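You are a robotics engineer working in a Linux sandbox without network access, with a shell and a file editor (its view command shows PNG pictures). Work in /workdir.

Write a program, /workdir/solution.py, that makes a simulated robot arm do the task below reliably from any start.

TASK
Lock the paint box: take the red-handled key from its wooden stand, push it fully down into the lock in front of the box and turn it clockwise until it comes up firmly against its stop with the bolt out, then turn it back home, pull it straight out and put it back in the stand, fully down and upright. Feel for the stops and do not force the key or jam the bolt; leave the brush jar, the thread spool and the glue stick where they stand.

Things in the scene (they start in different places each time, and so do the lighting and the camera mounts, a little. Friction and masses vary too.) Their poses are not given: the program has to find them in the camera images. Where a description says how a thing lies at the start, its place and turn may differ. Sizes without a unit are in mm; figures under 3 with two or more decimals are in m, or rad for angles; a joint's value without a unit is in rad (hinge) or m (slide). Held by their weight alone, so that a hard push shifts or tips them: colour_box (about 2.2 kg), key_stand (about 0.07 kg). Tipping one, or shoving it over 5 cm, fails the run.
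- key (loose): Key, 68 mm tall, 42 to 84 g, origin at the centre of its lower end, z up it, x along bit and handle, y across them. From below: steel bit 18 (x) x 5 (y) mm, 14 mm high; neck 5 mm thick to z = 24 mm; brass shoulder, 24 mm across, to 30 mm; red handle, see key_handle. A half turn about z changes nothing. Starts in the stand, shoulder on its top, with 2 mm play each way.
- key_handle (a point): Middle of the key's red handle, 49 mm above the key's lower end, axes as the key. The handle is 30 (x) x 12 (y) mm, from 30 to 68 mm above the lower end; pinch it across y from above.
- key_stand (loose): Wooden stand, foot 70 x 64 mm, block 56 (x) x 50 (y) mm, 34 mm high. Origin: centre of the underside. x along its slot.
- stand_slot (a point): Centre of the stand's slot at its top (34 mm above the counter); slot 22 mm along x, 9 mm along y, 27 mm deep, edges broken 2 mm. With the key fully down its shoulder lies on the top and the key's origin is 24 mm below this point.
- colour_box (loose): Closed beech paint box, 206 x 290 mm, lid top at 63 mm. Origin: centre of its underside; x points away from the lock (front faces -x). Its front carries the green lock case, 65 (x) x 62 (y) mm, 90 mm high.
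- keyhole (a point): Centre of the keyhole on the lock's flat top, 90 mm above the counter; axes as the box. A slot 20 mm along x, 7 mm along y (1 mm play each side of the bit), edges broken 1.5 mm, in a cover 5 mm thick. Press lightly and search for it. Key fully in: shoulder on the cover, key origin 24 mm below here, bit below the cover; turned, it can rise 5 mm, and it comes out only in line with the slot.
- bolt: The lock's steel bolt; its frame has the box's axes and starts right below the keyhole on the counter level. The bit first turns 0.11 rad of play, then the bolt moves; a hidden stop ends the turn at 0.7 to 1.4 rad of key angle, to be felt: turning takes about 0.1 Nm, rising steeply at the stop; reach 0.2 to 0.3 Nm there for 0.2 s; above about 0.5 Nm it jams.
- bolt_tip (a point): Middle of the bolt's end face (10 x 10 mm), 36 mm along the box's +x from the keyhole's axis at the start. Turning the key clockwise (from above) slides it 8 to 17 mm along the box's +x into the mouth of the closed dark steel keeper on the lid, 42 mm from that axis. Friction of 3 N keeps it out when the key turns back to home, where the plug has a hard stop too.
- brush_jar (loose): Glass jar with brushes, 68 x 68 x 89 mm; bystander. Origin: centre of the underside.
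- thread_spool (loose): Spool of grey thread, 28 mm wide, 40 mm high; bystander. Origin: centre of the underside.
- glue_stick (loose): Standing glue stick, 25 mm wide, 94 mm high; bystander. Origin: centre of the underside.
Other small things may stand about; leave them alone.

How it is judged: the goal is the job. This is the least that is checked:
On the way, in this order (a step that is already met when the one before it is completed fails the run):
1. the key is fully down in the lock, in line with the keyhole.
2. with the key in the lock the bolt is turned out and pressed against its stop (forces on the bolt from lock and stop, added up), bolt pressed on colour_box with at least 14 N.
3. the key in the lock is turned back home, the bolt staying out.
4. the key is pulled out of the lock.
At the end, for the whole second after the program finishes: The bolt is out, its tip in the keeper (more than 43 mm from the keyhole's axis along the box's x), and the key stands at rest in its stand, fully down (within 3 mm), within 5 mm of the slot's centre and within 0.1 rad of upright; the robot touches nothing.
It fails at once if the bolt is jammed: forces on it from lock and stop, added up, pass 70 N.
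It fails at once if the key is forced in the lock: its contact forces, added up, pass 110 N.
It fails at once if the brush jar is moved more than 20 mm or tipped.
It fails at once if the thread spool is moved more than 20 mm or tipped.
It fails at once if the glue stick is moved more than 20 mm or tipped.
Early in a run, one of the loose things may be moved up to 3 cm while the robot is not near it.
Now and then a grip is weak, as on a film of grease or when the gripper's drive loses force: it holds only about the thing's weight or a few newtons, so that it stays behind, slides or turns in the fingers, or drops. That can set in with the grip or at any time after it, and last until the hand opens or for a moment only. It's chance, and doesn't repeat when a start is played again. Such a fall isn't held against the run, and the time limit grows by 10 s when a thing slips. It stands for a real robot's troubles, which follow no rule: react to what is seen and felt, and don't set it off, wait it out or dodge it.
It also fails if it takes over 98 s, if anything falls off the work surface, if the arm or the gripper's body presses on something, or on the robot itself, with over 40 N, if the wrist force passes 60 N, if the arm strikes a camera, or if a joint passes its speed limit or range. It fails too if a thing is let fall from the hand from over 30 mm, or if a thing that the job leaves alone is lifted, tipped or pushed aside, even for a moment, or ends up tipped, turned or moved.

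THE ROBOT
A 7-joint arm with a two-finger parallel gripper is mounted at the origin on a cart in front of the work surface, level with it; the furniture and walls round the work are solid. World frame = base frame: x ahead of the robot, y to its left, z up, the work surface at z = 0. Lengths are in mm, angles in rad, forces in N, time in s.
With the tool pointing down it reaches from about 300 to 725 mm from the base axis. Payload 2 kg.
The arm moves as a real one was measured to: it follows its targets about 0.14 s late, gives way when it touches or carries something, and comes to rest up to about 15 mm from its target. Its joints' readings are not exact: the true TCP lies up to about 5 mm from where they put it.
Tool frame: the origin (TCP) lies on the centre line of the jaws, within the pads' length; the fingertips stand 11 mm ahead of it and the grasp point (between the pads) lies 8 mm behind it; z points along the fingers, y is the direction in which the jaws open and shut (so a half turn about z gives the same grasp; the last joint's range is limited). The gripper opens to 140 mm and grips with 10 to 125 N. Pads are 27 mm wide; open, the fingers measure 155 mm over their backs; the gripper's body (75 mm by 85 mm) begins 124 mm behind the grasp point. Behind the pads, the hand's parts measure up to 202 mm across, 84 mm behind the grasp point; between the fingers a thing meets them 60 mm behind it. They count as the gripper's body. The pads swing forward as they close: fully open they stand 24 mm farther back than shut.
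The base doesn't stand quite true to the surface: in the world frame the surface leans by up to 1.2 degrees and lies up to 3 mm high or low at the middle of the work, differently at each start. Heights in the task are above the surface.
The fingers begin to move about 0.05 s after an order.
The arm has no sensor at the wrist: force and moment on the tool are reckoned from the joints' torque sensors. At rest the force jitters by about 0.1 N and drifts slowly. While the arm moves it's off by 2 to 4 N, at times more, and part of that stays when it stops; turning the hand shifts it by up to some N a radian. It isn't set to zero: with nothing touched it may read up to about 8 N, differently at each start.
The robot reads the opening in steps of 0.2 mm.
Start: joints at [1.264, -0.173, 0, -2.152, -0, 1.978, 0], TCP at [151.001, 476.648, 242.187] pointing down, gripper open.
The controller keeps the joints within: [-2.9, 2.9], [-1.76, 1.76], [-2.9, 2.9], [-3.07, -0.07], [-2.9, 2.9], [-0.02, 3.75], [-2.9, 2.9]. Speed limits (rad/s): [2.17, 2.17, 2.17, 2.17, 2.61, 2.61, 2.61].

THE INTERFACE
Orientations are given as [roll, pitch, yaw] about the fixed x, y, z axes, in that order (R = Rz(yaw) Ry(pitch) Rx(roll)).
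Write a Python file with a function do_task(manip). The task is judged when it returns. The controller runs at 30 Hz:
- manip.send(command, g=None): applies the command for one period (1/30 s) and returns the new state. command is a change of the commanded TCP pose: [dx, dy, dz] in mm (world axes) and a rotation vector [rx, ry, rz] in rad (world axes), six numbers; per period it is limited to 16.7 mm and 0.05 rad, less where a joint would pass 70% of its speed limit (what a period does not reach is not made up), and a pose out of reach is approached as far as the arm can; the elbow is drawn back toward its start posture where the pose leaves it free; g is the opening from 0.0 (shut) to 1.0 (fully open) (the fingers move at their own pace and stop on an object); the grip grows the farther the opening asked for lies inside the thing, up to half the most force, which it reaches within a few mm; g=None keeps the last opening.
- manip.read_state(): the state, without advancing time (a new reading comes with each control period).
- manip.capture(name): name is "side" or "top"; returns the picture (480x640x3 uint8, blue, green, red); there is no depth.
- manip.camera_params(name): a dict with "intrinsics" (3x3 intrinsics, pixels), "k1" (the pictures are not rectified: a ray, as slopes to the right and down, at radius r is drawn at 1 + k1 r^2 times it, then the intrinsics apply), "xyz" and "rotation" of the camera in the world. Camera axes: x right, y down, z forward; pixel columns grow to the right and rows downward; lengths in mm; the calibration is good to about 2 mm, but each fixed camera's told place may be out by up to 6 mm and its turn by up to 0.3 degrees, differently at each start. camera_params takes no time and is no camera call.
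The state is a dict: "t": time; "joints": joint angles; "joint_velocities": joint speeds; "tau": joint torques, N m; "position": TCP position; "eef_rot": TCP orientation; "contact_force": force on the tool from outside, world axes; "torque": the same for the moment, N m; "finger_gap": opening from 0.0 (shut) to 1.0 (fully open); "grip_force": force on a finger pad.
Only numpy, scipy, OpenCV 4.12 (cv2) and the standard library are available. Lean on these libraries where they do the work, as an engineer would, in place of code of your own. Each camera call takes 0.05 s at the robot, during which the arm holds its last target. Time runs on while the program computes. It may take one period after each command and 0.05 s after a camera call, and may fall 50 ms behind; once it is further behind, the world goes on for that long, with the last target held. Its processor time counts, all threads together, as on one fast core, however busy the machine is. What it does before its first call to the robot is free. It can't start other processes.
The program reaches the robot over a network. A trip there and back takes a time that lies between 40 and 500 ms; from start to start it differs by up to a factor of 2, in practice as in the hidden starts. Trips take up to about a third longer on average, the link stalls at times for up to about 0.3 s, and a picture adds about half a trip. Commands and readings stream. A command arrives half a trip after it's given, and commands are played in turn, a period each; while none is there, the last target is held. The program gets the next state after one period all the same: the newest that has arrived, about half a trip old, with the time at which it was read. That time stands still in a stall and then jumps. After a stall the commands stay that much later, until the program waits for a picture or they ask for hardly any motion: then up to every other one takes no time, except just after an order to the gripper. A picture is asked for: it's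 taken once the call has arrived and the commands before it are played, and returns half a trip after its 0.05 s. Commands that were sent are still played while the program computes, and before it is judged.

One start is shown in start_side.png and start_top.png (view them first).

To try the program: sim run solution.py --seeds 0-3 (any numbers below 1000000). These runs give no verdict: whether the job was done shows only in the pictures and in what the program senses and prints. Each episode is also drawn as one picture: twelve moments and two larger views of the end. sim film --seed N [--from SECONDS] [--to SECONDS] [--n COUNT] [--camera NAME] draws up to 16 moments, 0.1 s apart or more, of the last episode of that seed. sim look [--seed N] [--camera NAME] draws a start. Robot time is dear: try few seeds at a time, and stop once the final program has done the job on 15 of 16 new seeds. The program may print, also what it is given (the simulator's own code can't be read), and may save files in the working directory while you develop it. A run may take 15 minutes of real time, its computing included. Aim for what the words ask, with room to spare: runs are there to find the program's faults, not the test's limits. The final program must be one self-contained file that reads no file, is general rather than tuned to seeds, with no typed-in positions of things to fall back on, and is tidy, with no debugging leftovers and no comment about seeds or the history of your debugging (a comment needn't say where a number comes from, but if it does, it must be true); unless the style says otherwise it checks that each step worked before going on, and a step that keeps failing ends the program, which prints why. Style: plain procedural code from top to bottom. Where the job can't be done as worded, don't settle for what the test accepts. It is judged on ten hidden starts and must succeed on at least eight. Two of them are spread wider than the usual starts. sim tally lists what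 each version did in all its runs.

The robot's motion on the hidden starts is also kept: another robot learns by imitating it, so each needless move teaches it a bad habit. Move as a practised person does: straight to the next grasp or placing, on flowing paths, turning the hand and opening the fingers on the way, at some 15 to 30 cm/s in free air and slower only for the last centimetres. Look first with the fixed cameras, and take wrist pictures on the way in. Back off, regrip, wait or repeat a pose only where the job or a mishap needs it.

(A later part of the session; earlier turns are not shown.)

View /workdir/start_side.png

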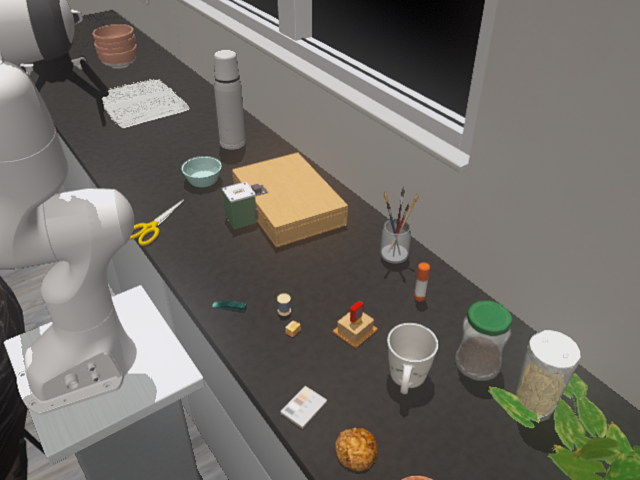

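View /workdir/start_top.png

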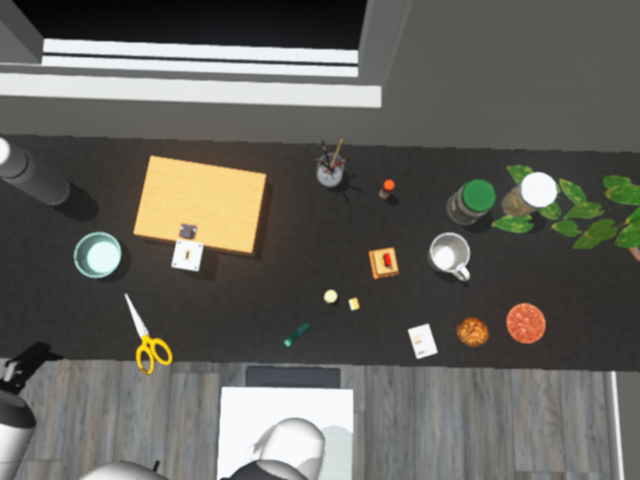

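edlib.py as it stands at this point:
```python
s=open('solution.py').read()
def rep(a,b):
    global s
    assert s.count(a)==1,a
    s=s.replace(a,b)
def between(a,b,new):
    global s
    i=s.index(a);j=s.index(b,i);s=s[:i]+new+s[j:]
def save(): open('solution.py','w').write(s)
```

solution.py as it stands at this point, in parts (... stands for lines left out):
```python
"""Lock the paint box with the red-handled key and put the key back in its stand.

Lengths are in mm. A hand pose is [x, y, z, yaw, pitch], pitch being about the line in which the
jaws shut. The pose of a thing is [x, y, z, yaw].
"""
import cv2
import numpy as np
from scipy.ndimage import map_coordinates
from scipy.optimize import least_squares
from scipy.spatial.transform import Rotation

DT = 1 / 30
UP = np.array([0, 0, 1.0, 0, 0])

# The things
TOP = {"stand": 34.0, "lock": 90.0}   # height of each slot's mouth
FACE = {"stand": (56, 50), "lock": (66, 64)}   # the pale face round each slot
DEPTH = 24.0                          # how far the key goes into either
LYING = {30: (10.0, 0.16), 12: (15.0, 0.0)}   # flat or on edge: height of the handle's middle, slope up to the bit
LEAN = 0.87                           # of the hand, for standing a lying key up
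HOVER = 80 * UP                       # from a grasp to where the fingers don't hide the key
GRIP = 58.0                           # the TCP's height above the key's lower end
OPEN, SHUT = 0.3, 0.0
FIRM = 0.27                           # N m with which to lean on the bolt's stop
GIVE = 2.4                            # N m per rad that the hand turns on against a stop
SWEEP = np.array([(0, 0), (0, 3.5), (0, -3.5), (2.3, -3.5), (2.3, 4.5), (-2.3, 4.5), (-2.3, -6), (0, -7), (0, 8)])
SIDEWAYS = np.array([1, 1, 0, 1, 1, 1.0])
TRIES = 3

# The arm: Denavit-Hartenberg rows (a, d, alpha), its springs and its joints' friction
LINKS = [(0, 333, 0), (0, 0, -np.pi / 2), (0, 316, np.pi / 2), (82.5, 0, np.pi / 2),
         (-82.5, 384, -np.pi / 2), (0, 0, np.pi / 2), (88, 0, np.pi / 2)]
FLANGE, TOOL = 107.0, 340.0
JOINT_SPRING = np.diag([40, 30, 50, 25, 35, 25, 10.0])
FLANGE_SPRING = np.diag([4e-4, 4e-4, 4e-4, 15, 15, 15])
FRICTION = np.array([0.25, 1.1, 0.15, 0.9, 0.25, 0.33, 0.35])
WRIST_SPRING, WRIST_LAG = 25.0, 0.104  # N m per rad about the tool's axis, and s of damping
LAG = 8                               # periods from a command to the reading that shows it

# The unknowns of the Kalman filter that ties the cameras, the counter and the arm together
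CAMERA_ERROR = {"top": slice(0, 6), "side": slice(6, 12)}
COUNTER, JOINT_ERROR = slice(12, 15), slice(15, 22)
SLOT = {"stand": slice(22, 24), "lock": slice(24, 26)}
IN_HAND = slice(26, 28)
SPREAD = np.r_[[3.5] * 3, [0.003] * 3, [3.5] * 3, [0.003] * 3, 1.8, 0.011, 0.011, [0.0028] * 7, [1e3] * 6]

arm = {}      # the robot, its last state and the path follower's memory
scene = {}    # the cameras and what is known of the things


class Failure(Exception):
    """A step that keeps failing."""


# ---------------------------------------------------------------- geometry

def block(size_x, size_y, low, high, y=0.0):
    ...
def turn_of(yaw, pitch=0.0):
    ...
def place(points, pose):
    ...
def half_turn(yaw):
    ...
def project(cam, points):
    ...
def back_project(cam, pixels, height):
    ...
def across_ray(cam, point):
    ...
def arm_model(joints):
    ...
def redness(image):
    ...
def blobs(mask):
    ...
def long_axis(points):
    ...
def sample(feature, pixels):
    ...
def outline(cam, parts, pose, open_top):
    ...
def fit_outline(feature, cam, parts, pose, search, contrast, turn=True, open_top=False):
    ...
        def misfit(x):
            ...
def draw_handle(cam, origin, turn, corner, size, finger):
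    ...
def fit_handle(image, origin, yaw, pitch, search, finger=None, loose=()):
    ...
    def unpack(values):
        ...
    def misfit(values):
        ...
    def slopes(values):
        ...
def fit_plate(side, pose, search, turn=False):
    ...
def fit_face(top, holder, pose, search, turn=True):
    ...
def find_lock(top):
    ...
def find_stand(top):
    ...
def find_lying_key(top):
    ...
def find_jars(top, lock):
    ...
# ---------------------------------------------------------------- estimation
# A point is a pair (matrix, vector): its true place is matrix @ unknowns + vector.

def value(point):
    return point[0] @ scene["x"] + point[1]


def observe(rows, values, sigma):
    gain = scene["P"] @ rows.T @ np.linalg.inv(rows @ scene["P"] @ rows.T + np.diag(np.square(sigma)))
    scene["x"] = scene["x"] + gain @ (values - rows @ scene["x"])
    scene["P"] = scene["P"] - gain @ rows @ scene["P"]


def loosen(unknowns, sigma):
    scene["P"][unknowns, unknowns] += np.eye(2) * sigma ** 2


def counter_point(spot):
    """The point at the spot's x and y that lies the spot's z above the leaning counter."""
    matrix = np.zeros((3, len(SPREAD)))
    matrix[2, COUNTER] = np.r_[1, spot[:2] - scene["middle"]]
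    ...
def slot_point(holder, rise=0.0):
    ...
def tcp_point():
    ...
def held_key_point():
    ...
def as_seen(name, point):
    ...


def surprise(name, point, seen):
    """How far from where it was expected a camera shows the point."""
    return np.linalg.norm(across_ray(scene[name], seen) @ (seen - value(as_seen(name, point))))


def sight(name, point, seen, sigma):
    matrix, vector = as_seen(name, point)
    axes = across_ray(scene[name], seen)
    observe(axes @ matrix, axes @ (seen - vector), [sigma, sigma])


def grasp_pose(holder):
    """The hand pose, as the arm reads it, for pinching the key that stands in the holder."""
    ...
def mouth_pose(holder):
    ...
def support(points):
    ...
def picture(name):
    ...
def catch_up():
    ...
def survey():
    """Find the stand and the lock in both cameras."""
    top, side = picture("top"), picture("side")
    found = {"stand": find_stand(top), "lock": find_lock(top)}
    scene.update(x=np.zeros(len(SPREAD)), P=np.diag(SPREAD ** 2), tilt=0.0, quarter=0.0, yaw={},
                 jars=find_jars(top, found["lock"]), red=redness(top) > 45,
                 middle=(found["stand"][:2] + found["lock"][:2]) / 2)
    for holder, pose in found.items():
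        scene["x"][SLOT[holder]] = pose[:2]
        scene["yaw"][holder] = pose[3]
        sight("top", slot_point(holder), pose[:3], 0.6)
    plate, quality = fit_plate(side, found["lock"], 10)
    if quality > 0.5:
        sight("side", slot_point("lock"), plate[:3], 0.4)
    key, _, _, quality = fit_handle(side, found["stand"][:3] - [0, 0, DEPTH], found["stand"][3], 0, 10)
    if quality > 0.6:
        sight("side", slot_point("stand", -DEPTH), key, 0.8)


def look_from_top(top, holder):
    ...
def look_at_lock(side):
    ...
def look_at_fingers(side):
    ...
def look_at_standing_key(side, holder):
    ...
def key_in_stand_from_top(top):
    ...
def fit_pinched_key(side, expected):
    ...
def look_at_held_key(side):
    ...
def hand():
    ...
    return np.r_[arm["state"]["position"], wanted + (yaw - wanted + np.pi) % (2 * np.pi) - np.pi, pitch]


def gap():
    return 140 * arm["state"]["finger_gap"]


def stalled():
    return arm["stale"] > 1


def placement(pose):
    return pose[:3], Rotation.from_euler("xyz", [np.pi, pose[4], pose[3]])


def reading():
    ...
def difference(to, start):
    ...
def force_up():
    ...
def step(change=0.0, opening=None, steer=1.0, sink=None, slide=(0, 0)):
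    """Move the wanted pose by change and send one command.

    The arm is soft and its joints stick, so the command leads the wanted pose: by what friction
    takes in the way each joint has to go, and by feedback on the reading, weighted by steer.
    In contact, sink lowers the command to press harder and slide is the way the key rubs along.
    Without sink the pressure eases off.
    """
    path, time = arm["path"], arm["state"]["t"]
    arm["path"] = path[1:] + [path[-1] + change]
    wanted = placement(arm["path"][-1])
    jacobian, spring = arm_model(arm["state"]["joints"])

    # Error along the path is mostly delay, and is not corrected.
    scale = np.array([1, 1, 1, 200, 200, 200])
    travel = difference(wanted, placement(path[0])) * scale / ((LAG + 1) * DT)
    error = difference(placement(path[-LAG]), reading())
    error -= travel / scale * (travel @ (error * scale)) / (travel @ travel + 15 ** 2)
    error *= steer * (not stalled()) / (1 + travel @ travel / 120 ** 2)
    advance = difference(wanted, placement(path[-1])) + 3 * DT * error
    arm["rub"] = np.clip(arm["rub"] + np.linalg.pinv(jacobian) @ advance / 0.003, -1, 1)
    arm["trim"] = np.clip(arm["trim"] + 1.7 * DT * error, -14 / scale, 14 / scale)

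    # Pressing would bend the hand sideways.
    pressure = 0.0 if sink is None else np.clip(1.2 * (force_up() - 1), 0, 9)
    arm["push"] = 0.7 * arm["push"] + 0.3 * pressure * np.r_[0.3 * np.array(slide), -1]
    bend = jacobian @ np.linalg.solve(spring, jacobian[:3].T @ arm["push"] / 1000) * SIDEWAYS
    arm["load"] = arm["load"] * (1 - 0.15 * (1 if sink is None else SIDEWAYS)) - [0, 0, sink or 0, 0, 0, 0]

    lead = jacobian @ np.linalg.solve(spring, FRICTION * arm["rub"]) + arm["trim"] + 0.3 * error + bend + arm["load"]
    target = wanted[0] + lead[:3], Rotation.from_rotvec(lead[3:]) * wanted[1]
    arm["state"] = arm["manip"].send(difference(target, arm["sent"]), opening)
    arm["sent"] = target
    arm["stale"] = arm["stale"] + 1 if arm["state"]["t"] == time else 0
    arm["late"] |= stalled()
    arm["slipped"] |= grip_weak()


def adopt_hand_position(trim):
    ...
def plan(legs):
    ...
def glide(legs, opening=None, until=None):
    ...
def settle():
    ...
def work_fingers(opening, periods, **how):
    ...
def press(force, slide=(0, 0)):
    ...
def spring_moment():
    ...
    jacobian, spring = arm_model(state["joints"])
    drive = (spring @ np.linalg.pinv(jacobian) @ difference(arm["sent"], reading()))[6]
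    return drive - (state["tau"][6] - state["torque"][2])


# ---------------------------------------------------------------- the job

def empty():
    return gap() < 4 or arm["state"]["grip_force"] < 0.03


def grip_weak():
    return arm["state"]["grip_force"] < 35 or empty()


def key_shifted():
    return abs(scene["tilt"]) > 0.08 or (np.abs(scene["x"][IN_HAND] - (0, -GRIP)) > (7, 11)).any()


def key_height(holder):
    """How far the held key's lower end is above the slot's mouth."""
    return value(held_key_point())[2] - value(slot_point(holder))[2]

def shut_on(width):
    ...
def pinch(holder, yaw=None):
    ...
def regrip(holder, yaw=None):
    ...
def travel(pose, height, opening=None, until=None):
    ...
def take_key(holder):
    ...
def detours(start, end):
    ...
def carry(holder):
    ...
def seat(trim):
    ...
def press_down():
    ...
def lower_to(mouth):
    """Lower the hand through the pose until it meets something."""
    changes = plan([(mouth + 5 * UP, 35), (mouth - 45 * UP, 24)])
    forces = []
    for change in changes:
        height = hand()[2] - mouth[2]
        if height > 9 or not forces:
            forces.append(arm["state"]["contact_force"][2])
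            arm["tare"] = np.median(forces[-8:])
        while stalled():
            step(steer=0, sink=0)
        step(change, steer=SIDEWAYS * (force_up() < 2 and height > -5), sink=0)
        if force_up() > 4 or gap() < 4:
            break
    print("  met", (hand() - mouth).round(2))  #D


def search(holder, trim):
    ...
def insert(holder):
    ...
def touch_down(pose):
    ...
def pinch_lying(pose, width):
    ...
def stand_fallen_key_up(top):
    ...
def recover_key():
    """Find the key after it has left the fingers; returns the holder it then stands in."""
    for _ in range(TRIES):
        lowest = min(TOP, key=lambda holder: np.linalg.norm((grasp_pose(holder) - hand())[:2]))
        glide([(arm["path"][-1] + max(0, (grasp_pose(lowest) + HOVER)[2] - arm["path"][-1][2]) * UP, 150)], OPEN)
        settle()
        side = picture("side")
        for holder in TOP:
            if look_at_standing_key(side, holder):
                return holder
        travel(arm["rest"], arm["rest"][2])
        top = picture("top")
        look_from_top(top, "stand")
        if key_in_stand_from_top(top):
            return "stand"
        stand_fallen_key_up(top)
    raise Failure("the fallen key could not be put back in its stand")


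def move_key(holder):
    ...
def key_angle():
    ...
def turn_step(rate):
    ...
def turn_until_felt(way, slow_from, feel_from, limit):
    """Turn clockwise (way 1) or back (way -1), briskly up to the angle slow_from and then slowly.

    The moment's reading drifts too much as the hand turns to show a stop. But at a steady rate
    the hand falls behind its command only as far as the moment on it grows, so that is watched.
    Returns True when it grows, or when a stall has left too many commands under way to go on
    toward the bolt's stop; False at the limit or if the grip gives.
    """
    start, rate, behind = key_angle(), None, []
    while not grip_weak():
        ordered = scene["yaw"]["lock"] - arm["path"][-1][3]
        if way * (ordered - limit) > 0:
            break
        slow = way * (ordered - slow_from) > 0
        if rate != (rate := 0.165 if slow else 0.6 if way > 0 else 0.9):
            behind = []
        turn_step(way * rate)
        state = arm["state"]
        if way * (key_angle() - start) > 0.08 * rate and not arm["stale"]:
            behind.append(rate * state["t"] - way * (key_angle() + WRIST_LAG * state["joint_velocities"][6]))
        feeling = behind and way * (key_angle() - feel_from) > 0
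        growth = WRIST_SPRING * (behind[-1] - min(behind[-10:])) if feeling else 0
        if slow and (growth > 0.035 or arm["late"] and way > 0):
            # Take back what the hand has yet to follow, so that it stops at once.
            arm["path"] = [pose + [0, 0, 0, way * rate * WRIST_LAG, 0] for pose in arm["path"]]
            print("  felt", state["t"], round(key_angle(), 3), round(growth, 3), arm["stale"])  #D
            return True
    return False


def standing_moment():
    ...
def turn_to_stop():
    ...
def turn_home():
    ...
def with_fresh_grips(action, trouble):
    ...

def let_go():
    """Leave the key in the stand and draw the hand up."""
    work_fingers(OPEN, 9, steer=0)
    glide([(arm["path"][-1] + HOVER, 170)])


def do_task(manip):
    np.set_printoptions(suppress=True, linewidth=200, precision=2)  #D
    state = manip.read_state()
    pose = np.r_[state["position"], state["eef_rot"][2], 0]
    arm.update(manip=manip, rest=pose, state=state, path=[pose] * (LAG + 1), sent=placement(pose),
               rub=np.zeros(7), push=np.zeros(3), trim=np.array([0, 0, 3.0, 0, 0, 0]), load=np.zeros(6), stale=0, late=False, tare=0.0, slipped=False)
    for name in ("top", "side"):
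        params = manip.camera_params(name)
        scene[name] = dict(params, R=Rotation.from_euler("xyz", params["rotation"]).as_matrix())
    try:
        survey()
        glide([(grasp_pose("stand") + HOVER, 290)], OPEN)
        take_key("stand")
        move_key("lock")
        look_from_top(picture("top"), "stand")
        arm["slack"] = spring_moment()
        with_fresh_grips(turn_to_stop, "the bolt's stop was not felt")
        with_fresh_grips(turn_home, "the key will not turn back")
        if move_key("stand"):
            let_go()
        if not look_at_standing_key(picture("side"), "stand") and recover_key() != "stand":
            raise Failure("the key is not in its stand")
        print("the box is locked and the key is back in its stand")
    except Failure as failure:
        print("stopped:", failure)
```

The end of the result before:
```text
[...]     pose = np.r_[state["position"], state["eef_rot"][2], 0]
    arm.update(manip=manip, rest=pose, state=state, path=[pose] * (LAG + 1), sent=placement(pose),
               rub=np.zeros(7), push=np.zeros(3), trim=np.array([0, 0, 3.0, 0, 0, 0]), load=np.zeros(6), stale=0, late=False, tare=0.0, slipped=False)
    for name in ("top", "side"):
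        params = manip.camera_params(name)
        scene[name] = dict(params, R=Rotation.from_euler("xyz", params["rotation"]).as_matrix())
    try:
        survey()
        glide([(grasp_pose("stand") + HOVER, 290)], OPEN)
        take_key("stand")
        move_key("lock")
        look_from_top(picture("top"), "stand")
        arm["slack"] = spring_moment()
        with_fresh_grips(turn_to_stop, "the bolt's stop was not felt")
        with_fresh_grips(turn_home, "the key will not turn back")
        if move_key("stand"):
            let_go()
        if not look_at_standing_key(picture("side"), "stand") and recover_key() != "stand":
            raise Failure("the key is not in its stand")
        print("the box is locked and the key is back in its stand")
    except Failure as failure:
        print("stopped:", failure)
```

```bash
cd /workdir; cat > ed.py <<'E'
from edlib import *
rep("plan([(mouth + 5 * UP, 35), (mouth - 45 * UP, 24)])","plan([(mouth + 13 * UP, 30), (mouth - 45 * UP, 24)])")
rep('''    start, rate, behind = key_angle(), None, []
''','''    start, slow, behind = key_angle(), False, []
''')
rep('''        slow = way * (ordered - slow_from) > 0
        if rate != (rate := 0.165 if slow else 0.6 if way > 0 else 0.9):
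            behind = []
''','''        if not slow and way * (ordered - slow_from) > 0:
            slow, behind = True, []
        rate = 0.165 if slow else 0.6 if way > 0 else 0.9
''')
rep('''    """Turn clockwise (way 1) or back (way -1), briskly up to the angle slow_from and then slowly.
''','''    """Turn clockwise (way 1) or back (way -1): briskly up to the angle slow_from, then slowly, and
    from the angle feel_from on feeling for a stop.
''')
rep('''    travel = difference(wanted''','''    motion = difference(wanted''')
rep("error -= travel / scale * (travel @ (error * scale)) / (travel @ travel + 15 ** 2)","error -= motion / scale * (motion @ (error * scale)) / (motion @ motion + 15 ** 2)")
rep("(1 + travel @ travel / 120 ** 2)","(1 + motion @ motion / 120 ** 2)")
rep("def grip_weak():",'''def grip_weak():''')
rep("def empty():\n",'def empty():\n    """Whether the fingers hold nothing."""\n')
rep("def key_shifted():\n",'def key_shifted():\n    """Whether the key sits too askew in the fingers to be turned."""\n')
rep("def stalled():\n",'def stalled():\n    """Whether the link has stopped bringing new readings."""\n')
rep("def observe(rows, values, sigma):\n",'def observe(rows, values, sigma):\n    """Kalman update with the measurement rows @ unknowns = values."""\n')
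rep("def loosen(unknowns, sigma):\n",'def loosen(unknowns, sigma):\n    """Allow for a pair of unknowns having changed by about sigma."""\n')
rep("def sight(name, point, seen, sigma):\n",'def sight(name, point, seen, sigma):\n    """Take in that a camera shows the point on its ray through seen."""\n')
rep('''        lowest = min(TOP''','''        nearest = min(TOP''')
rep('''        glide([(arm["path"][-1] + max(0, (grasp_pose(lowest) + HOVER)[2] - arm["path"][-1][2]) * UP, 150)], OPEN)
''','''        rise = max(0, (grasp_pose(nearest) + HOVER - arm["path"][-1])[2])
        glide([(arm["path"][-1] + rise * UP, 150)], OPEN)
''')
rep('''    scene.update(x=np.zeros(len(SPREAD)), P=np.diag(SPREAD ** 2), tilt=0.0, quarter=0.0, yaw={},
                 jars=find_jars(top, found["lock"]), red=redness(top) > 45,
                 middle=(found["stand"][:2] + found["lock"][:2]) / 2)
''','''    scene.update(
        x=np.zeros(len(SPREAD)), P=np.diag(SPREAD ** 2),    # the filter's unknowns and their covariance
        middle=(found["stand"][:2] + found["lock"][:2]) / 2,
        yaw={},                                             # of each slot
        tilt=0.0,                                           # of the held key, about the jaws' line
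        quarter=0.0,                                        # the hand's yaw less the held key's
        jars=find_jars(top, found["lock"]),
        red=redness(top) > 45)                              # what is red from above before any fall
''')
between("def do_task","    try:",'''def connect(manip):
    """Start the path follower where the arm stands and read the cameras' calibration."""
    state = manip.read_state()
    pose = np.r_[state["position"], state["eef_rot"][2], 0]
    arm.update(
        manip=manip, state=state,
        rest=pose,                            # where the arm is out of the cameras' way
        path=[pose] * (LAG + 1),              # the latest wanted poses
        sent=placement(pose),                 # the commanded placement
        rub=np.zeros(7),                      # which way each joint's friction is being overcome
        trim=np.array([0, 0, 3.0, 0, 0, 0]),  # integral feedback, starting at the arm's sag
        push=np.zeros(3), load=np.zeros(6),   # the force on what is touched, and the command's offset for it
        tare=0.0, slack=0.0,                  # the force reading and the spring's moment with no load
        stale=0, late=False,                  # periods without a new reading; a stall since the last picture
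        slipped=False)                        # the grip has been weak since the key was last seen
    for name in ("top", "side"):
        params = manip.camera_params(name)
        scene[name] = dict(params, R=Rotation.from_euler("xyz", params["rotation"]).as_matrix())


def do_task(manip):
    connect(manip)
''')
between("# The things","arm = {}",'''# The things
TOP = {"stand": 34.0, "lock": 90.0}            # height of each slot's mouth
FACE = {"stand": (56, 50), "lock": (66, 64)}   # the pale face round each slot
DEPTH = 24.0                                   # how far the key goes into either
LYING = {30: (10.0, 0.16), 12: (15.0, 0.0)}    # a key flat or on edge: its handle's height, its slope up to the bit

# The handling
OPEN, SHUT = 0.3, 0.0
GRIP = 58.0          # the TCP's height above the key's lower end
HOVER = 80 * UP      # from a grasp to where the fingers don't hide the key
FIRM = 0.27          # N m with which to lean on the bolt's stop
GIVE = 2.4           # N m per rad that the hand turns on against a stop
LEAN = 0.87          # of the hand, for standing a lying key up
TRIES = 3
# The search for a slot, in the slot's axes
SWEEP = np.array([(0, 0), (0, 3.5), (0, -3.5), (2.3, -3.5), (2.3, 4.5), (-2.3, 4.5), (-2.3, -6), (0, -7), (0, 8)])

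# The arm: Denavit-Hartenberg rows (a, d, alpha), its springs and the joint friction to make up for
LINKS = [(0, 333, 0), (0, 0, -np.pi / 2), (0, 316, np.pi / 2), (82.5, 0, np.pi / 2),
         (-82.5, 384, -np.pi / 2), (0, 0, np.pi / 2), (88, 0, np.pi / 2)]
FLANGE, TOOL = 107.0, 340.0
JOINT_SPRING = np.diag([40, 30, 50, 25, 35, 25, 10.0])
FLANGE_SPRING = np.diag([4e-4, 4e-4, 4e-4, 15, 15, 15])
FRICTION = np.array([0.25, 1.1, 0.15, 0.9, 0.25, 0.33, 0.35])
WRIST_SPRING, WRIST_LAG = 25.0, 0.104          # about the tool's axis: N m per rad, and s
LAG = 8                                        # periods from a command to the reading that shows it

# The unknowns of the Kalman filter that ties the cameras, the counter and the arm together
CAMERA_ERROR = {"top": slice(0, 6), "side": slice(6, 12)}   # place and turn
COUNTER = slice(12, 15)                                     # height and slopes
JOINT_ERROR = slice(15, 22)
SLOT = {"stand": slice(22, 24), "lock": slice(24, 26)}      # x and y
IN_HAND = slice(26, 28)                                     # the key's lower end, along the pads and up the hand
SPREAD = np.r_[[3.5] * 3, [0.003] * 3, [3.5] * 3, [0.003] * 3, 1.8, 0.011, 0.011, [0.0028] * 7, [1e3] * 6]

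''')
rep("UP = np.array([0, 0, 1.0, 0, 0])\n","UP = np.array([0, 0, 1.0, 0, 0])               # as a change of hand pose\nSIDEWAYS = np.array([1, 1, 0, 1, 1, 1.0])      # of a shift and rotation vector, all but the height\n")
rep("jaws shut. The pose of a thing is [x, y, z, yaw].\n","""jaws shut. The pose of a thing is [x, y, z, yaw]. A holder is "stand" or "lock".

Both cameras find the stand and the lock. The side camera then also sees the fingers and the held
key, which takes out most of the cameras' and the arm's errors; what is left is found by touch.
""")
save()
open('work.py','w').write(s)
open('solution.py','w').write(''.join(l for l in s.splitlines(True) if not l.rstrip().endswith('#D')))
E
python3 ed.py; awk 'length>120{print FILENAME": "FNR}' solution.py; grep -n "print(" solution.py; wc -l solution.py; python3 -m pyflakes solution.py 2>&1 | head; sim run solution.py --seeds 100-107
```

```text
solution.py: 403
solution.py: 1071
719:        print(f"taking a fresh grip on the key in the {holder}")
744:            print("the key is hidden from the side; making way for the top camera")
752:        print("missed the key")
849:            print(f"the key is down in the {holder}, {-height:.1f} mm deep")
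856:            print("the key is only part of the way in")
859:            print(f"searching for the {holder}'s slot")
951:            print("the key has left the fingers")
1034:            print(f"leaned on the bolt's stop at {key_angle():.2f} rad with {moment:.2f} N m")
1088:        print("the box is locked and the key is back in its stand")
1090:        print("stopped:", failure)
1090 solution.py
seed 100: ran (34.48 s, 0.43 s of it while the program computed)
  peaks (forces smoothed over 0.04 s; joint_speed as a share of its limit): {'wrist_N': 10.54, 'joint_speed': 0.35}
  printed:
    the key is down in the lock, 24.0 mm deep
    leaned on the bolt's stop at 1.36 rad with 0.31 N m
    the key is down in the stand, 24.1 mm deep
    the box is locked and the key is back in its stand
seed 101: ran (32.4 s, 0.19 s of it while the program computed)
  peaks (forces smoothed over 0.04 s; joint_speed as a share of its limit): {'wrist_N': 10.4, 'joint_speed': 0.35}
  printed:
    searching for the lock's slot
    the key is down in the lock, 24.3 mm deep
    leaned on the bolt's stop at 1.35 rad with 0.31 N m
    the key is down in the stand, 24.4 mm deep
    the box is locked and the key is back in its stand
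seed 102: ran (34.86 s, 0.1 s of it while the program computed)
  peaks (forces smoothed over 0.04 s; joint_speed as a share of its limit): {'wrist_N': 14.28, 'joint_speed': 0.34}
  printed:
    searching for the lock's slot
    the key is down in the lock, 23.6 mm deep
    leaned on the bolt's stop at 1.29 rad with 0.26 N m
    the key is down in the stand, 24.0 mm deep
    the box is locked and the key is back in its stand
seed 103: ran (30.82 s, 0.16 s of it while the program computed)
  peaks (forces smoothed over 0.04 s; joint_speed as a share of its limit): {'wrist_N': 9.67, 'joint_speed': 0.34}
  printed:
    the key is down in the lock, 23.7 mm deep
    leaned on the bolt's stop at 0.97 rad with 0.29 N m
    the key is down in the stand, 24.0 mm deep
    the box is locked and the key is back in its stand
seed 104: ran (35.98 s, 0.17 s of it while the program computed)
  peaks (forces smoothed over 0.04 s; joint_speed as a share of its limit): {'wrist_N': 8.97, 'joint_speed': 0.35}
  printed:
    searching for the lock's slot
    the key is down in the lock, 23.6 mm deep
    leaned on the bolt's stop at 1.44 rad with 0.29 N m
    the key is down in the stand, 24.9 mm deep
    the box is locked and the key is back in its stand
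seed 105: ran (32.35 s, 0.15 s of it while the program computed)
  peaks (forces smoothed over 0.04 s; joint_speed as a share of its limit): {'wrist_N': 12.1, 'joint_speed': 0.34}
  printed:
    the key is down in the lock, 20.8 mm deep
    leaned on the bolt's stop at 1.07 rad with 0.30 N m
    the key is down in the stand, 23.7 mm deep
    the box is locked and the key is back in its stand
seed 106: ran (33.46 s, 0.19 s of it while the program computed)
  peaks (forces smoothed over 0.04 s; joint_speed as a share of its limit): {'wrist_N': 8.13, 'joint_speed': 0.34}
  printed:
    searching for the lock's slot
    the key is down in the lock, 24.0 mm deep
    leaned on the bolt's stop at 0.91 rad with 0.31 N m
    searching for the stand's slot
    the key is down in the stand, 24.1 mm deep
    the box is locked and the key is back in its stand
seed 107: ran (33.03 s, 0.23 s of it while the program computed)
  peaks (forces smoothed over 0.04 s; joint_speed as a share of its limit): {'wrist_N': 7.06, 'joint_speed': 0.34}
  printed:
    the key is down in the lock, 22.3 mm deep
    leaned on the bolt's stop at 1.28 rad with 0.28 N m
    the key is down in the stand, 25.1 mm deep
    the box is locked and the key is back in its stand
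seed 100 drawn, picture: /workdir/pics/film_67_100.png
seed 101 drawn, picture: /workdir/pics/film_67_101.png
seed 102 drawn, picture: /workdir/pics/film_67_102.png
seed 103 drawn, picture: /workdir/pics/film_67_103.png
seed 104 drawn, picture: /workdir/pics/film_67_104.png
seed 105 drawn, picture: /workdir/pics/film_67_105.png
seed 106 drawn, picture: /workdir/pics/film_67_106.png
seed 107 drawn, picture: /workdir/pics/film_67_107.png
8 run
```

```bash
cd /workdir; grep -n "^def " solution.py | awk '{print $2}' | cut -d'(' -f1 | sort | uniq -d; python3 - <<'E'
import ast,re
s=open('solution.py').read();t=ast.parse(s)
for n in t.body:
    names=[n.name] if hasattr(n,'name') else [x.id for x in ast.walk(n) if isinstance(x,ast.Name) and isinstance(x.ctx,ast.Store)]
    for a in names:
        if len(re.findall(r'\b'+a+r'\b',s))<2: print('unused',a)
print(sum(1 for l in s.splitlines() if l.strip()))
E
sed -n '403p;1071p' solution.py; sed -n 255,320p solution.py; sim film --seed 105 --from 9.5 --to 15 --n 12
```

View /workdir/pics/film_67_105.png

```text
unused do_task
878
    for holder, ahead, size, height in (("stand", 0, (70, 64), 34), ("lock", 135, (206, 290), 63), ("lock", 0, (66, 64), 90)):
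               rub=np.zeros(7), push=np.zeros(3), trim=np.array([0, 0, 3.0, 0, 0, 0]), load=np.zeros(6), stale=0, late=False, tare=0.0, slipped=False)
    """The pale face of the stand or the lock in a top picture; the slot is at its centre."""
    return fit_outline(top[..., 0], scene["top"], [block(*FACE[holder], 0, 0)[:4]], pose, search, 10, turn)


def find_lock(top):
    """The keyhole's pose in a top picture, found by way of the box's lid."""
    cam = scene["top"]
    blue, green, red = cv2.split(top.astype(np.float32))
    lid = next(blobs((red - blue > 0.25 * red + 15) & (green > 0.68 * red) & (red > green)), [])
    if len(lid) < 3000:
        raise Failure("the paint box is not in sight")
    centre, along = long_axis(back_project(cam, cv2.convexHull(lid).reshape(-1, 2), 63))
    box, _ = fit_outline(green, cam, [block(206, 290, 0, 0)[:4]], [*centre, 63, half_turn(along + np.pi / 2)], 3, 15)
    guess = [*place(np.array([-135, 0, 27]), box), box[3]]
    lock, quality = fit_face(top, "lock", guess, 7, turn=False)
    if quality < 0.5:
        raise Failure("the lock is not in sight")
    return lock


def find_stand(top):
    """The slot's pose in a top picture: the red patch that has the stand's top round it."""
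    cam, fits = scene["top"], []
    for pixels, _ in zip(blobs((redness(top) > 70) & (top[..., 1] < 0.4 * top[..., 2])), range(8)):
        if 15 < len(pixels) < 250:
            centre, yaw = long_axis(back_project(cam, pixels, 62))
            fits += [fit_face(top, "stand", [*centre, TOP["stand"], yaw + off], 3) for off in (-0.25, 0, 0.25)]
    pose, quality = max(fits, key=lambda fit: fit[1], default=(None, 0))
    if quality < 0.6:
        raise Failure("the key and its stand are not in sight")
    return fit_face(top, "stand", pose, 1)[0]


def find_lying_key(top):
    """The middle of the fallen key's handle in a top picture with the way its bit points, and the
    handle's width from above: 30 if it lies flat, 12 if on its edge.

    The handle is the red patch that has brass, and beyond that bright steel, off one of its sides.
    """
    cam, found = scene["top"], []
    brass, steel = top[..., 1].astype(np.float32) - top[..., 0], top[..., 0].astype(np.float32)
    red = ((redness(top) > 60) & (top[..., 1] < 0.5 * top[..., 2])).astype(np.uint8)
    for pixels, _ in zip(blobs(cv2.morphologyEx(red, cv2.MORPH_CLOSE, np.ones((3, 3)))), range(10)):
        if not 40 < len(pixels) < 300 or scene["red"][pixels[:, 1], pixels[:, 0]].mean() > 0.6:
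            continue
        under = support(back_project(cam, pixels.mean(0)[None], 40))[0]
        centre, along = long_axis(back_project(cam, pixels, under + 15))
        width = 30 if np.ptp(back_project(cam, pixels, under + 15) @ turn_of(along)[:, 1]) > 21 else 12
        for yaw in along + np.arange(4) * np.pi / 2:
            pose = np.r_[centre, under + LYING[width][0], yaw]
            shoulder = project(cam, place(np.array([[22, -6, 3], [22, 0, 3], [22, 6, 3]]), pose))
            bit = project(cam, place(np.array([[39, 0, 6], [44, 0, 6]]), pose))
            found.append((min(sample(brass, shoulder).mean(), 150) + min(sample(steel, bit).mean(), 150), pose, width))
    score, pose, width = max(found, key=lambda entry: entry[0], default=(0, None, 0))
    if score < 140:
        raise Failure("the fallen key is not in sight")
    return pose, width


def find_jars(top, lock):
    """The centres of pale things of the brush jar's size in a top picture."""
    pale = (top.min(2) > 85) & (top[..., 2].astype(int) - top[..., 0] < 35)
    centres = []
    for pixels, _ in zip(blobs(cv2.morphologyEx(pale.astype(np.uint8), cv2.MORPH_CLOSE, np.ones((5, 5)))), range(25)):
        centre = back_project(scene["top"], pixels.mean(0), 45)[:2]
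        if 300 < len(pixels) < 1800 and np.linalg.norm(centre - lock[:2]) > 60:
picture: /workdir/pics/part_0_105.png
```

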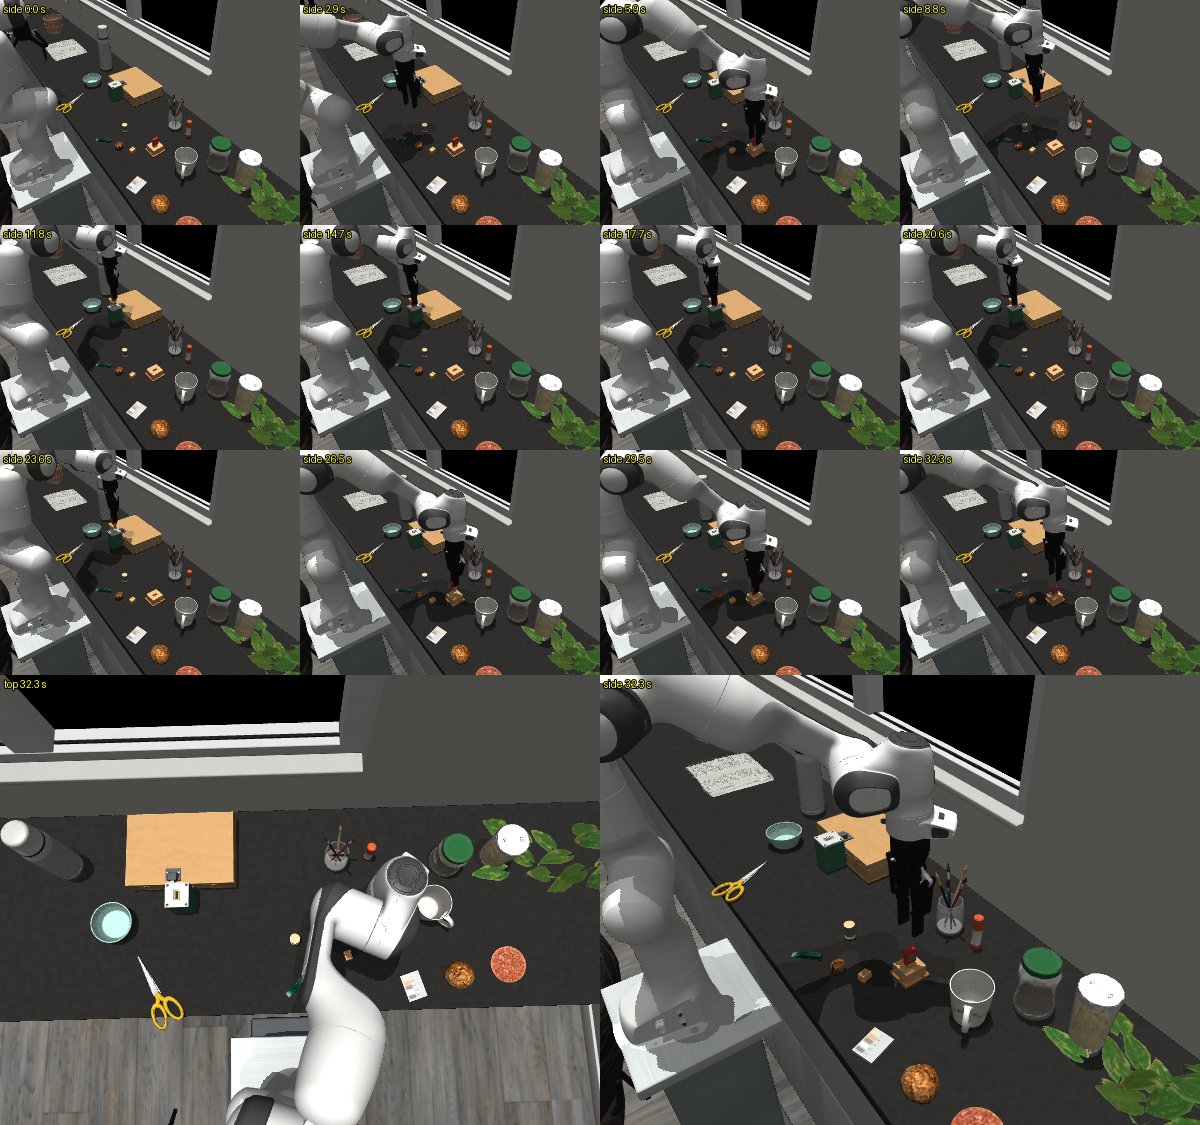

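```bash
cd /workdir && wc -l solution.py && sed -n '1,140p' solution.py; echo ......; sed -n '395,410p' solution.py; echo ......; sed -n '1030,1100p' solution.py; awk 'length>120{print FILENAME": "FNR}' solution.py
```

```text
1090 solution.py
"""Lock the paint box with the red-handled key and put the key back in its stand.

Lengths are in mm. A hand pose is [x, y, z, yaw, pitch], pitch being about the line in which the
jaws shut. The pose of a thing is [x, y, z, yaw].
"""
import cv2
import numpy as np
from scipy.ndimage import map_coordinates
from scipy.optimize import least_squares
from scipy.spatial.transform import Rotation

DT = 1 / 30
UP = np.array([0, 0, 1.0, 0, 0])

# The things
TOP = {"stand": 34.0, "lock": 90.0}   # height of each slot's mouth
FACE = {"stand": (56, 50), "lock": (66, 64)}   # the pale face round each slot
DEPTH = 24.0                          # how far the key goes into either
LYING = {30: (10.0, 0.16), 12: (15.0, 0.0)}   # flat or on edge: height of the handle's middle, slope up to the bit
LEAN = 0.87                           # of the hand, for standing a lying key up
HOVER = 80 * UP                       # from a grasp to where the fingers don't hide the key
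GRIP = 58.0                           # the TCP's height above the key's lower end
OPEN, SHUT = 0.3, 0.0
FIRM = 0.27                           # N m with which to lean on the bolt's stop
GIVE = 2.4                            # N m per rad that the hand turns on against a stop
SWEEP = np.array([(0, 0), (0, 3.5), (0, -3.5), (2.3, -3.5), (2.3, 4.5), (-2.3, 4.5), (-2.3, -6), (0, -7), (0, 8)])
SIDEWAYS = np.array([1, 1, 0, 1, 1, 1.0])
TRIES = 3

# The arm: Denavit-Hartenberg rows (a, d, alpha), its springs and its joints' friction
LINKS = [(0, 333, 0), (0, 0, -np.pi / 2), (0, 316, np.pi / 2), (82.5, 0, np.pi / 2),
         (-82.5, 384, -np.pi / 2), (0, 0, np.pi / 2), (88, 0, np.pi / 2)]
FLANGE, TOOL = 107.0, 340.0
JOINT_SPRING = np.diag([40, 30, 50, 25, 35, 25, 10.0])
FLANGE_SPRING = np.diag([4e-4, 4e-4, 4e-4, 15, 15, 15])
FRICTION = np.array([0.25, 1.1, 0.15, 0.9, 0.25, 0.33, 0.35])
WRIST_SPRING, WRIST_LAG = 25.0, 0.104  # N m per rad about the tool's axis, and s of damping
LAG = 8                               # periods from a command to the reading that shows it

# The unknowns of the Kalman filter that ties the cameras, the counter and the arm together
CAMERA_ERROR = {"top": slice(0, 6), "side": slice(6, 12)}
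COUNTER, JOINT_ERROR = slice(12, 15), slice(15, 22)
SLOT = {"stand": slice(22, 24), "lock": slice(24, 26)}
IN_HAND = slice(26, 28)
SPREAD = np.r_[[3.5] * 3, [0.003] * 3, [3.5] * 3, [0.003] * 3, 1.8, 0.011, 0.011, [0.0028] * 7, [1e3] * 6]

arm = {}      # the robot, its last state and the path follower's memory
scene = {}    # the cameras and what is known of the things


class Failure(Exception):
    """A step that keeps failing."""


# ---------------------------------------------------------------- geometry

def block(size_x, size_y, low, high, y=0.0):
    """The corners of an upright block."""
    return np.array([[sx * size_x / 2, y + sy * size_y / 2, z] for z in (low, high)
                     for sx, sy in ((1, 1), (-1, 1), (-1, -1), (1, -1))])


def turn_of(yaw, pitch=0.0):
    return Rotation.from_euler("yz", [pitch, yaw]).as_matrix()


def place(points, pose):
    c, s = np.cos(pose[3]), np.sin(pose[3])
    return points @ np.array([[c, s, 0], [-s, c, 0], [0, 0, 1]]) + pose[:3]


def half_turn(yaw):
    """The same line as yaw, pointing away from the robot."""
    return (yaw + np.pi / 2) % np.pi - np.pi / 2


def project(cam, points):
    local = (points - cam["xyz"]) @ cam["R"]
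    slope = local[..., :2] / local[..., 2:]
    slope = slope * (1 + cam["k1"] * (slope ** 2).sum(-1, keepdims=True))
    return slope * np.diag(cam["intrinsics"])[:2] + cam["intrinsics"][:2, 2]


def back_project(cam, pixels, height):
    pixels = np.asarray(pixels, float)
    slope = cv2.undistortPoints(pixels.reshape(-1, 1, 2), cam["intrinsics"], np.array([cam["k1"], 0, 0, 0]))
    rays = np.c_[slope.reshape(-1, 2), np.ones(len(slope))] @ cam["R"].T
    points = cam["xyz"] + rays * (height - cam["xyz"][2]) / rays[:, 2:]
    return points.reshape(*pixels.shape[:-1], 3)


def across_ray(cam, point):
    """Two unit vectors square to the camera's line of sight to the point: right and up."""
    ray = (point - cam["xyz"]) / np.linalg.norm(point - cam["xyz"])
    right = np.cross(cam["R"][:, 1], ray)
    right /= np.linalg.norm(right)
    return np.array([right, np.cross(right, ray)])


def arm_model(joints):
    """The Jacobian at the TCP and the stiffness of the joints."""
    frame, axes, origins = np.eye(4), [], []
    for (a, d, alpha), angle in zip(LINKS, joints):
        ca, sa, c, s = np.cos(alpha), np.sin(alpha), np.cos(angle), np.sin(angle)
        frame = frame @ [[c, -s, 0, a], [s * ca, c * ca, -sa, -sa * d], [s * sa, c * sa, ca, ca * d], [0, 0, 0, 1]]
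        axes.append(frame[:3, 2])
        origins.append(frame[:3, 3])
    axes, origins = np.array(axes), np.array(origins)
    at_flange, at_tcp = (np.c_[np.cross(axes, origins[-1] + reach * axes[-1] - origins), axes].T
                         for reach in (FLANGE, TOOL))
    return at_tcp, JOINT_SPRING + at_flange.T @ FLANGE_SPRING @ at_flange


# ---------------------------------------------------------------- pictures

def redness(image):
    """High on the key's handle, about zero on grey things and on wood."""
    return image.astype(np.float32) @ np.float32([0.67, -1.67, 1.0])


def blobs(mask):
    """The pixels (u, v) of each connected patch of the mask, largest first."""
    _, labels, stats, _ = cv2.connectedComponentsWithStats(mask.astype(np.uint8))
    for index in 1 + np.argsort(-stats[1:, cv2.CC_STAT_AREA]):
        yield cv2.findNonZero((labels == index).astype(np.uint8)).reshape(-1, 2)


def long_axis(points):
    """Centre and direction of the long side of the smallest rectangle round the points."""
    centre, (a, b), angle = cv2.minAreaRect(points[:, :2].astype(np.float32))
    return np.array(centre), half_turn(np.radians(angle) + (np.pi / 2 if b > a else 0))


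def sample(feature, pixels):
    return map_coordinates(feature, [pixels[..., 1], pixels[..., 0]], order=1, mode="nearest")


def outline(cam, parts, pose, open_top):
    """Points on the silhouettes of convex parts, with their outward normals in the picture."""
    points, normals = [], []
......
    angles = scene["yaw"][holder] + scene["quarter"], -scene["tilt"]
    offset = turn_of(*angles)[:, [0, 2]] @ scene["x"][IN_HAND]
    return np.r_[value(slot_point(holder)) - error - offset, angles]


def support(points):
    """The height of the box, the lock or the stand under each point; 0 over the counter."""
    heights = np.zeros(len(points))
    for holder, ahead, size, height in (("stand", 0, (70, 64), 34), ("lock", 135, (206, 290), 63), ("lock", 0, (66, 64), 90)):
        local = ((points - value(slot_point(holder))) @ turn_of(scene["yaw"][holder]))[:, :2] - [ahead, 0]
        heights[(2 * np.abs(local) < size).all(1)] = height
    return heights


# ---------------------------------------------------------------- looking

......
            if moment - before < 0.45 * more and moment < FIRM + 0.08:
                break
            firm = moment > FIRM - 0.04
        if firm:
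            print(f"leaned on the bolt's stop at {key_angle():.2f} rad with {moment:.2f} N m")
            return key_angle() > 0.62 and not grip_weak()
    return False


def turn_home():
    """Turn back until the plug's stop is felt, then line the bit up with the slot; False if the grip gives."""
    turn_until_felt(-1, -0.03, -0.09, -0.25)
    if grip_weak():
        return False
    for change in plan([(np.r_[arm["path"][-1][:3], scene["yaw"]["lock"], 0], 120)]):
        turn_step(-change[3] / DT)
    for _ in range(4):
        turn_step(0)
    return True


def with_fresh_grips(action, trouble):
    """Do a turn in the lock, taking the key afresh and pressing it down whenever the grip has given."""
    for _ in range(TRIES):
        if not (grip_weak() or key_shifted()) and action():
            return
        regrip("lock", scene["yaw"]["lock"] - max(0, min(key_angle(), 1.4) - 0.3))
        press_down()
    raise Failure(trouble)


def let_go():
    """Leave the key in the stand and draw the hand up."""
    work_fingers(OPEN, 9, steer=0)
    glide([(arm["path"][-1] + HOVER, 170)])


def do_task(manip):
    state = manip.read_state()
    pose = np.r_[state["position"], state["eef_rot"][2], 0]
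    arm.update(manip=manip, rest=pose, state=state, path=[pose] * (LAG + 1), sent=placement(pose),
               rub=np.zeros(7), push=np.zeros(3), trim=np.array([0, 0, 3.0, 0, 0, 0]), load=np.zeros(6), stale=0, late=False, tare=0.0, slipped=False)
    for name in ("top", "side"):
        params = manip.camera_params(name)
        scene[name] = dict(params, R=Rotation.from_euler("xyz", params["rotation"]).as_matrix())
    try:
        survey()
        glide([(grasp_pose("stand") + HOVER, 290)], OPEN)
        take_key("stand")
        move_key("lock")
        look_from_top(picture("top"), "stand")
        arm["slack"] = spring_moment()
        with_fresh_grips(turn_to_stop, "the bolt's stop was not felt")
        with_fresh_grips(turn_home, "the key will not turn back")
        if move_key("stand"):
            let_go()
        if not look_at_standing_key(picture("side"), "stand") and recover_key() != "stand":
            raise Failure("the key is not in its stand")
        print("the box is locked and the key is back in its stand")
    except Failure as failure:
        print("stopped:", failure)
solution.py: 403
solution.py: 1071
```

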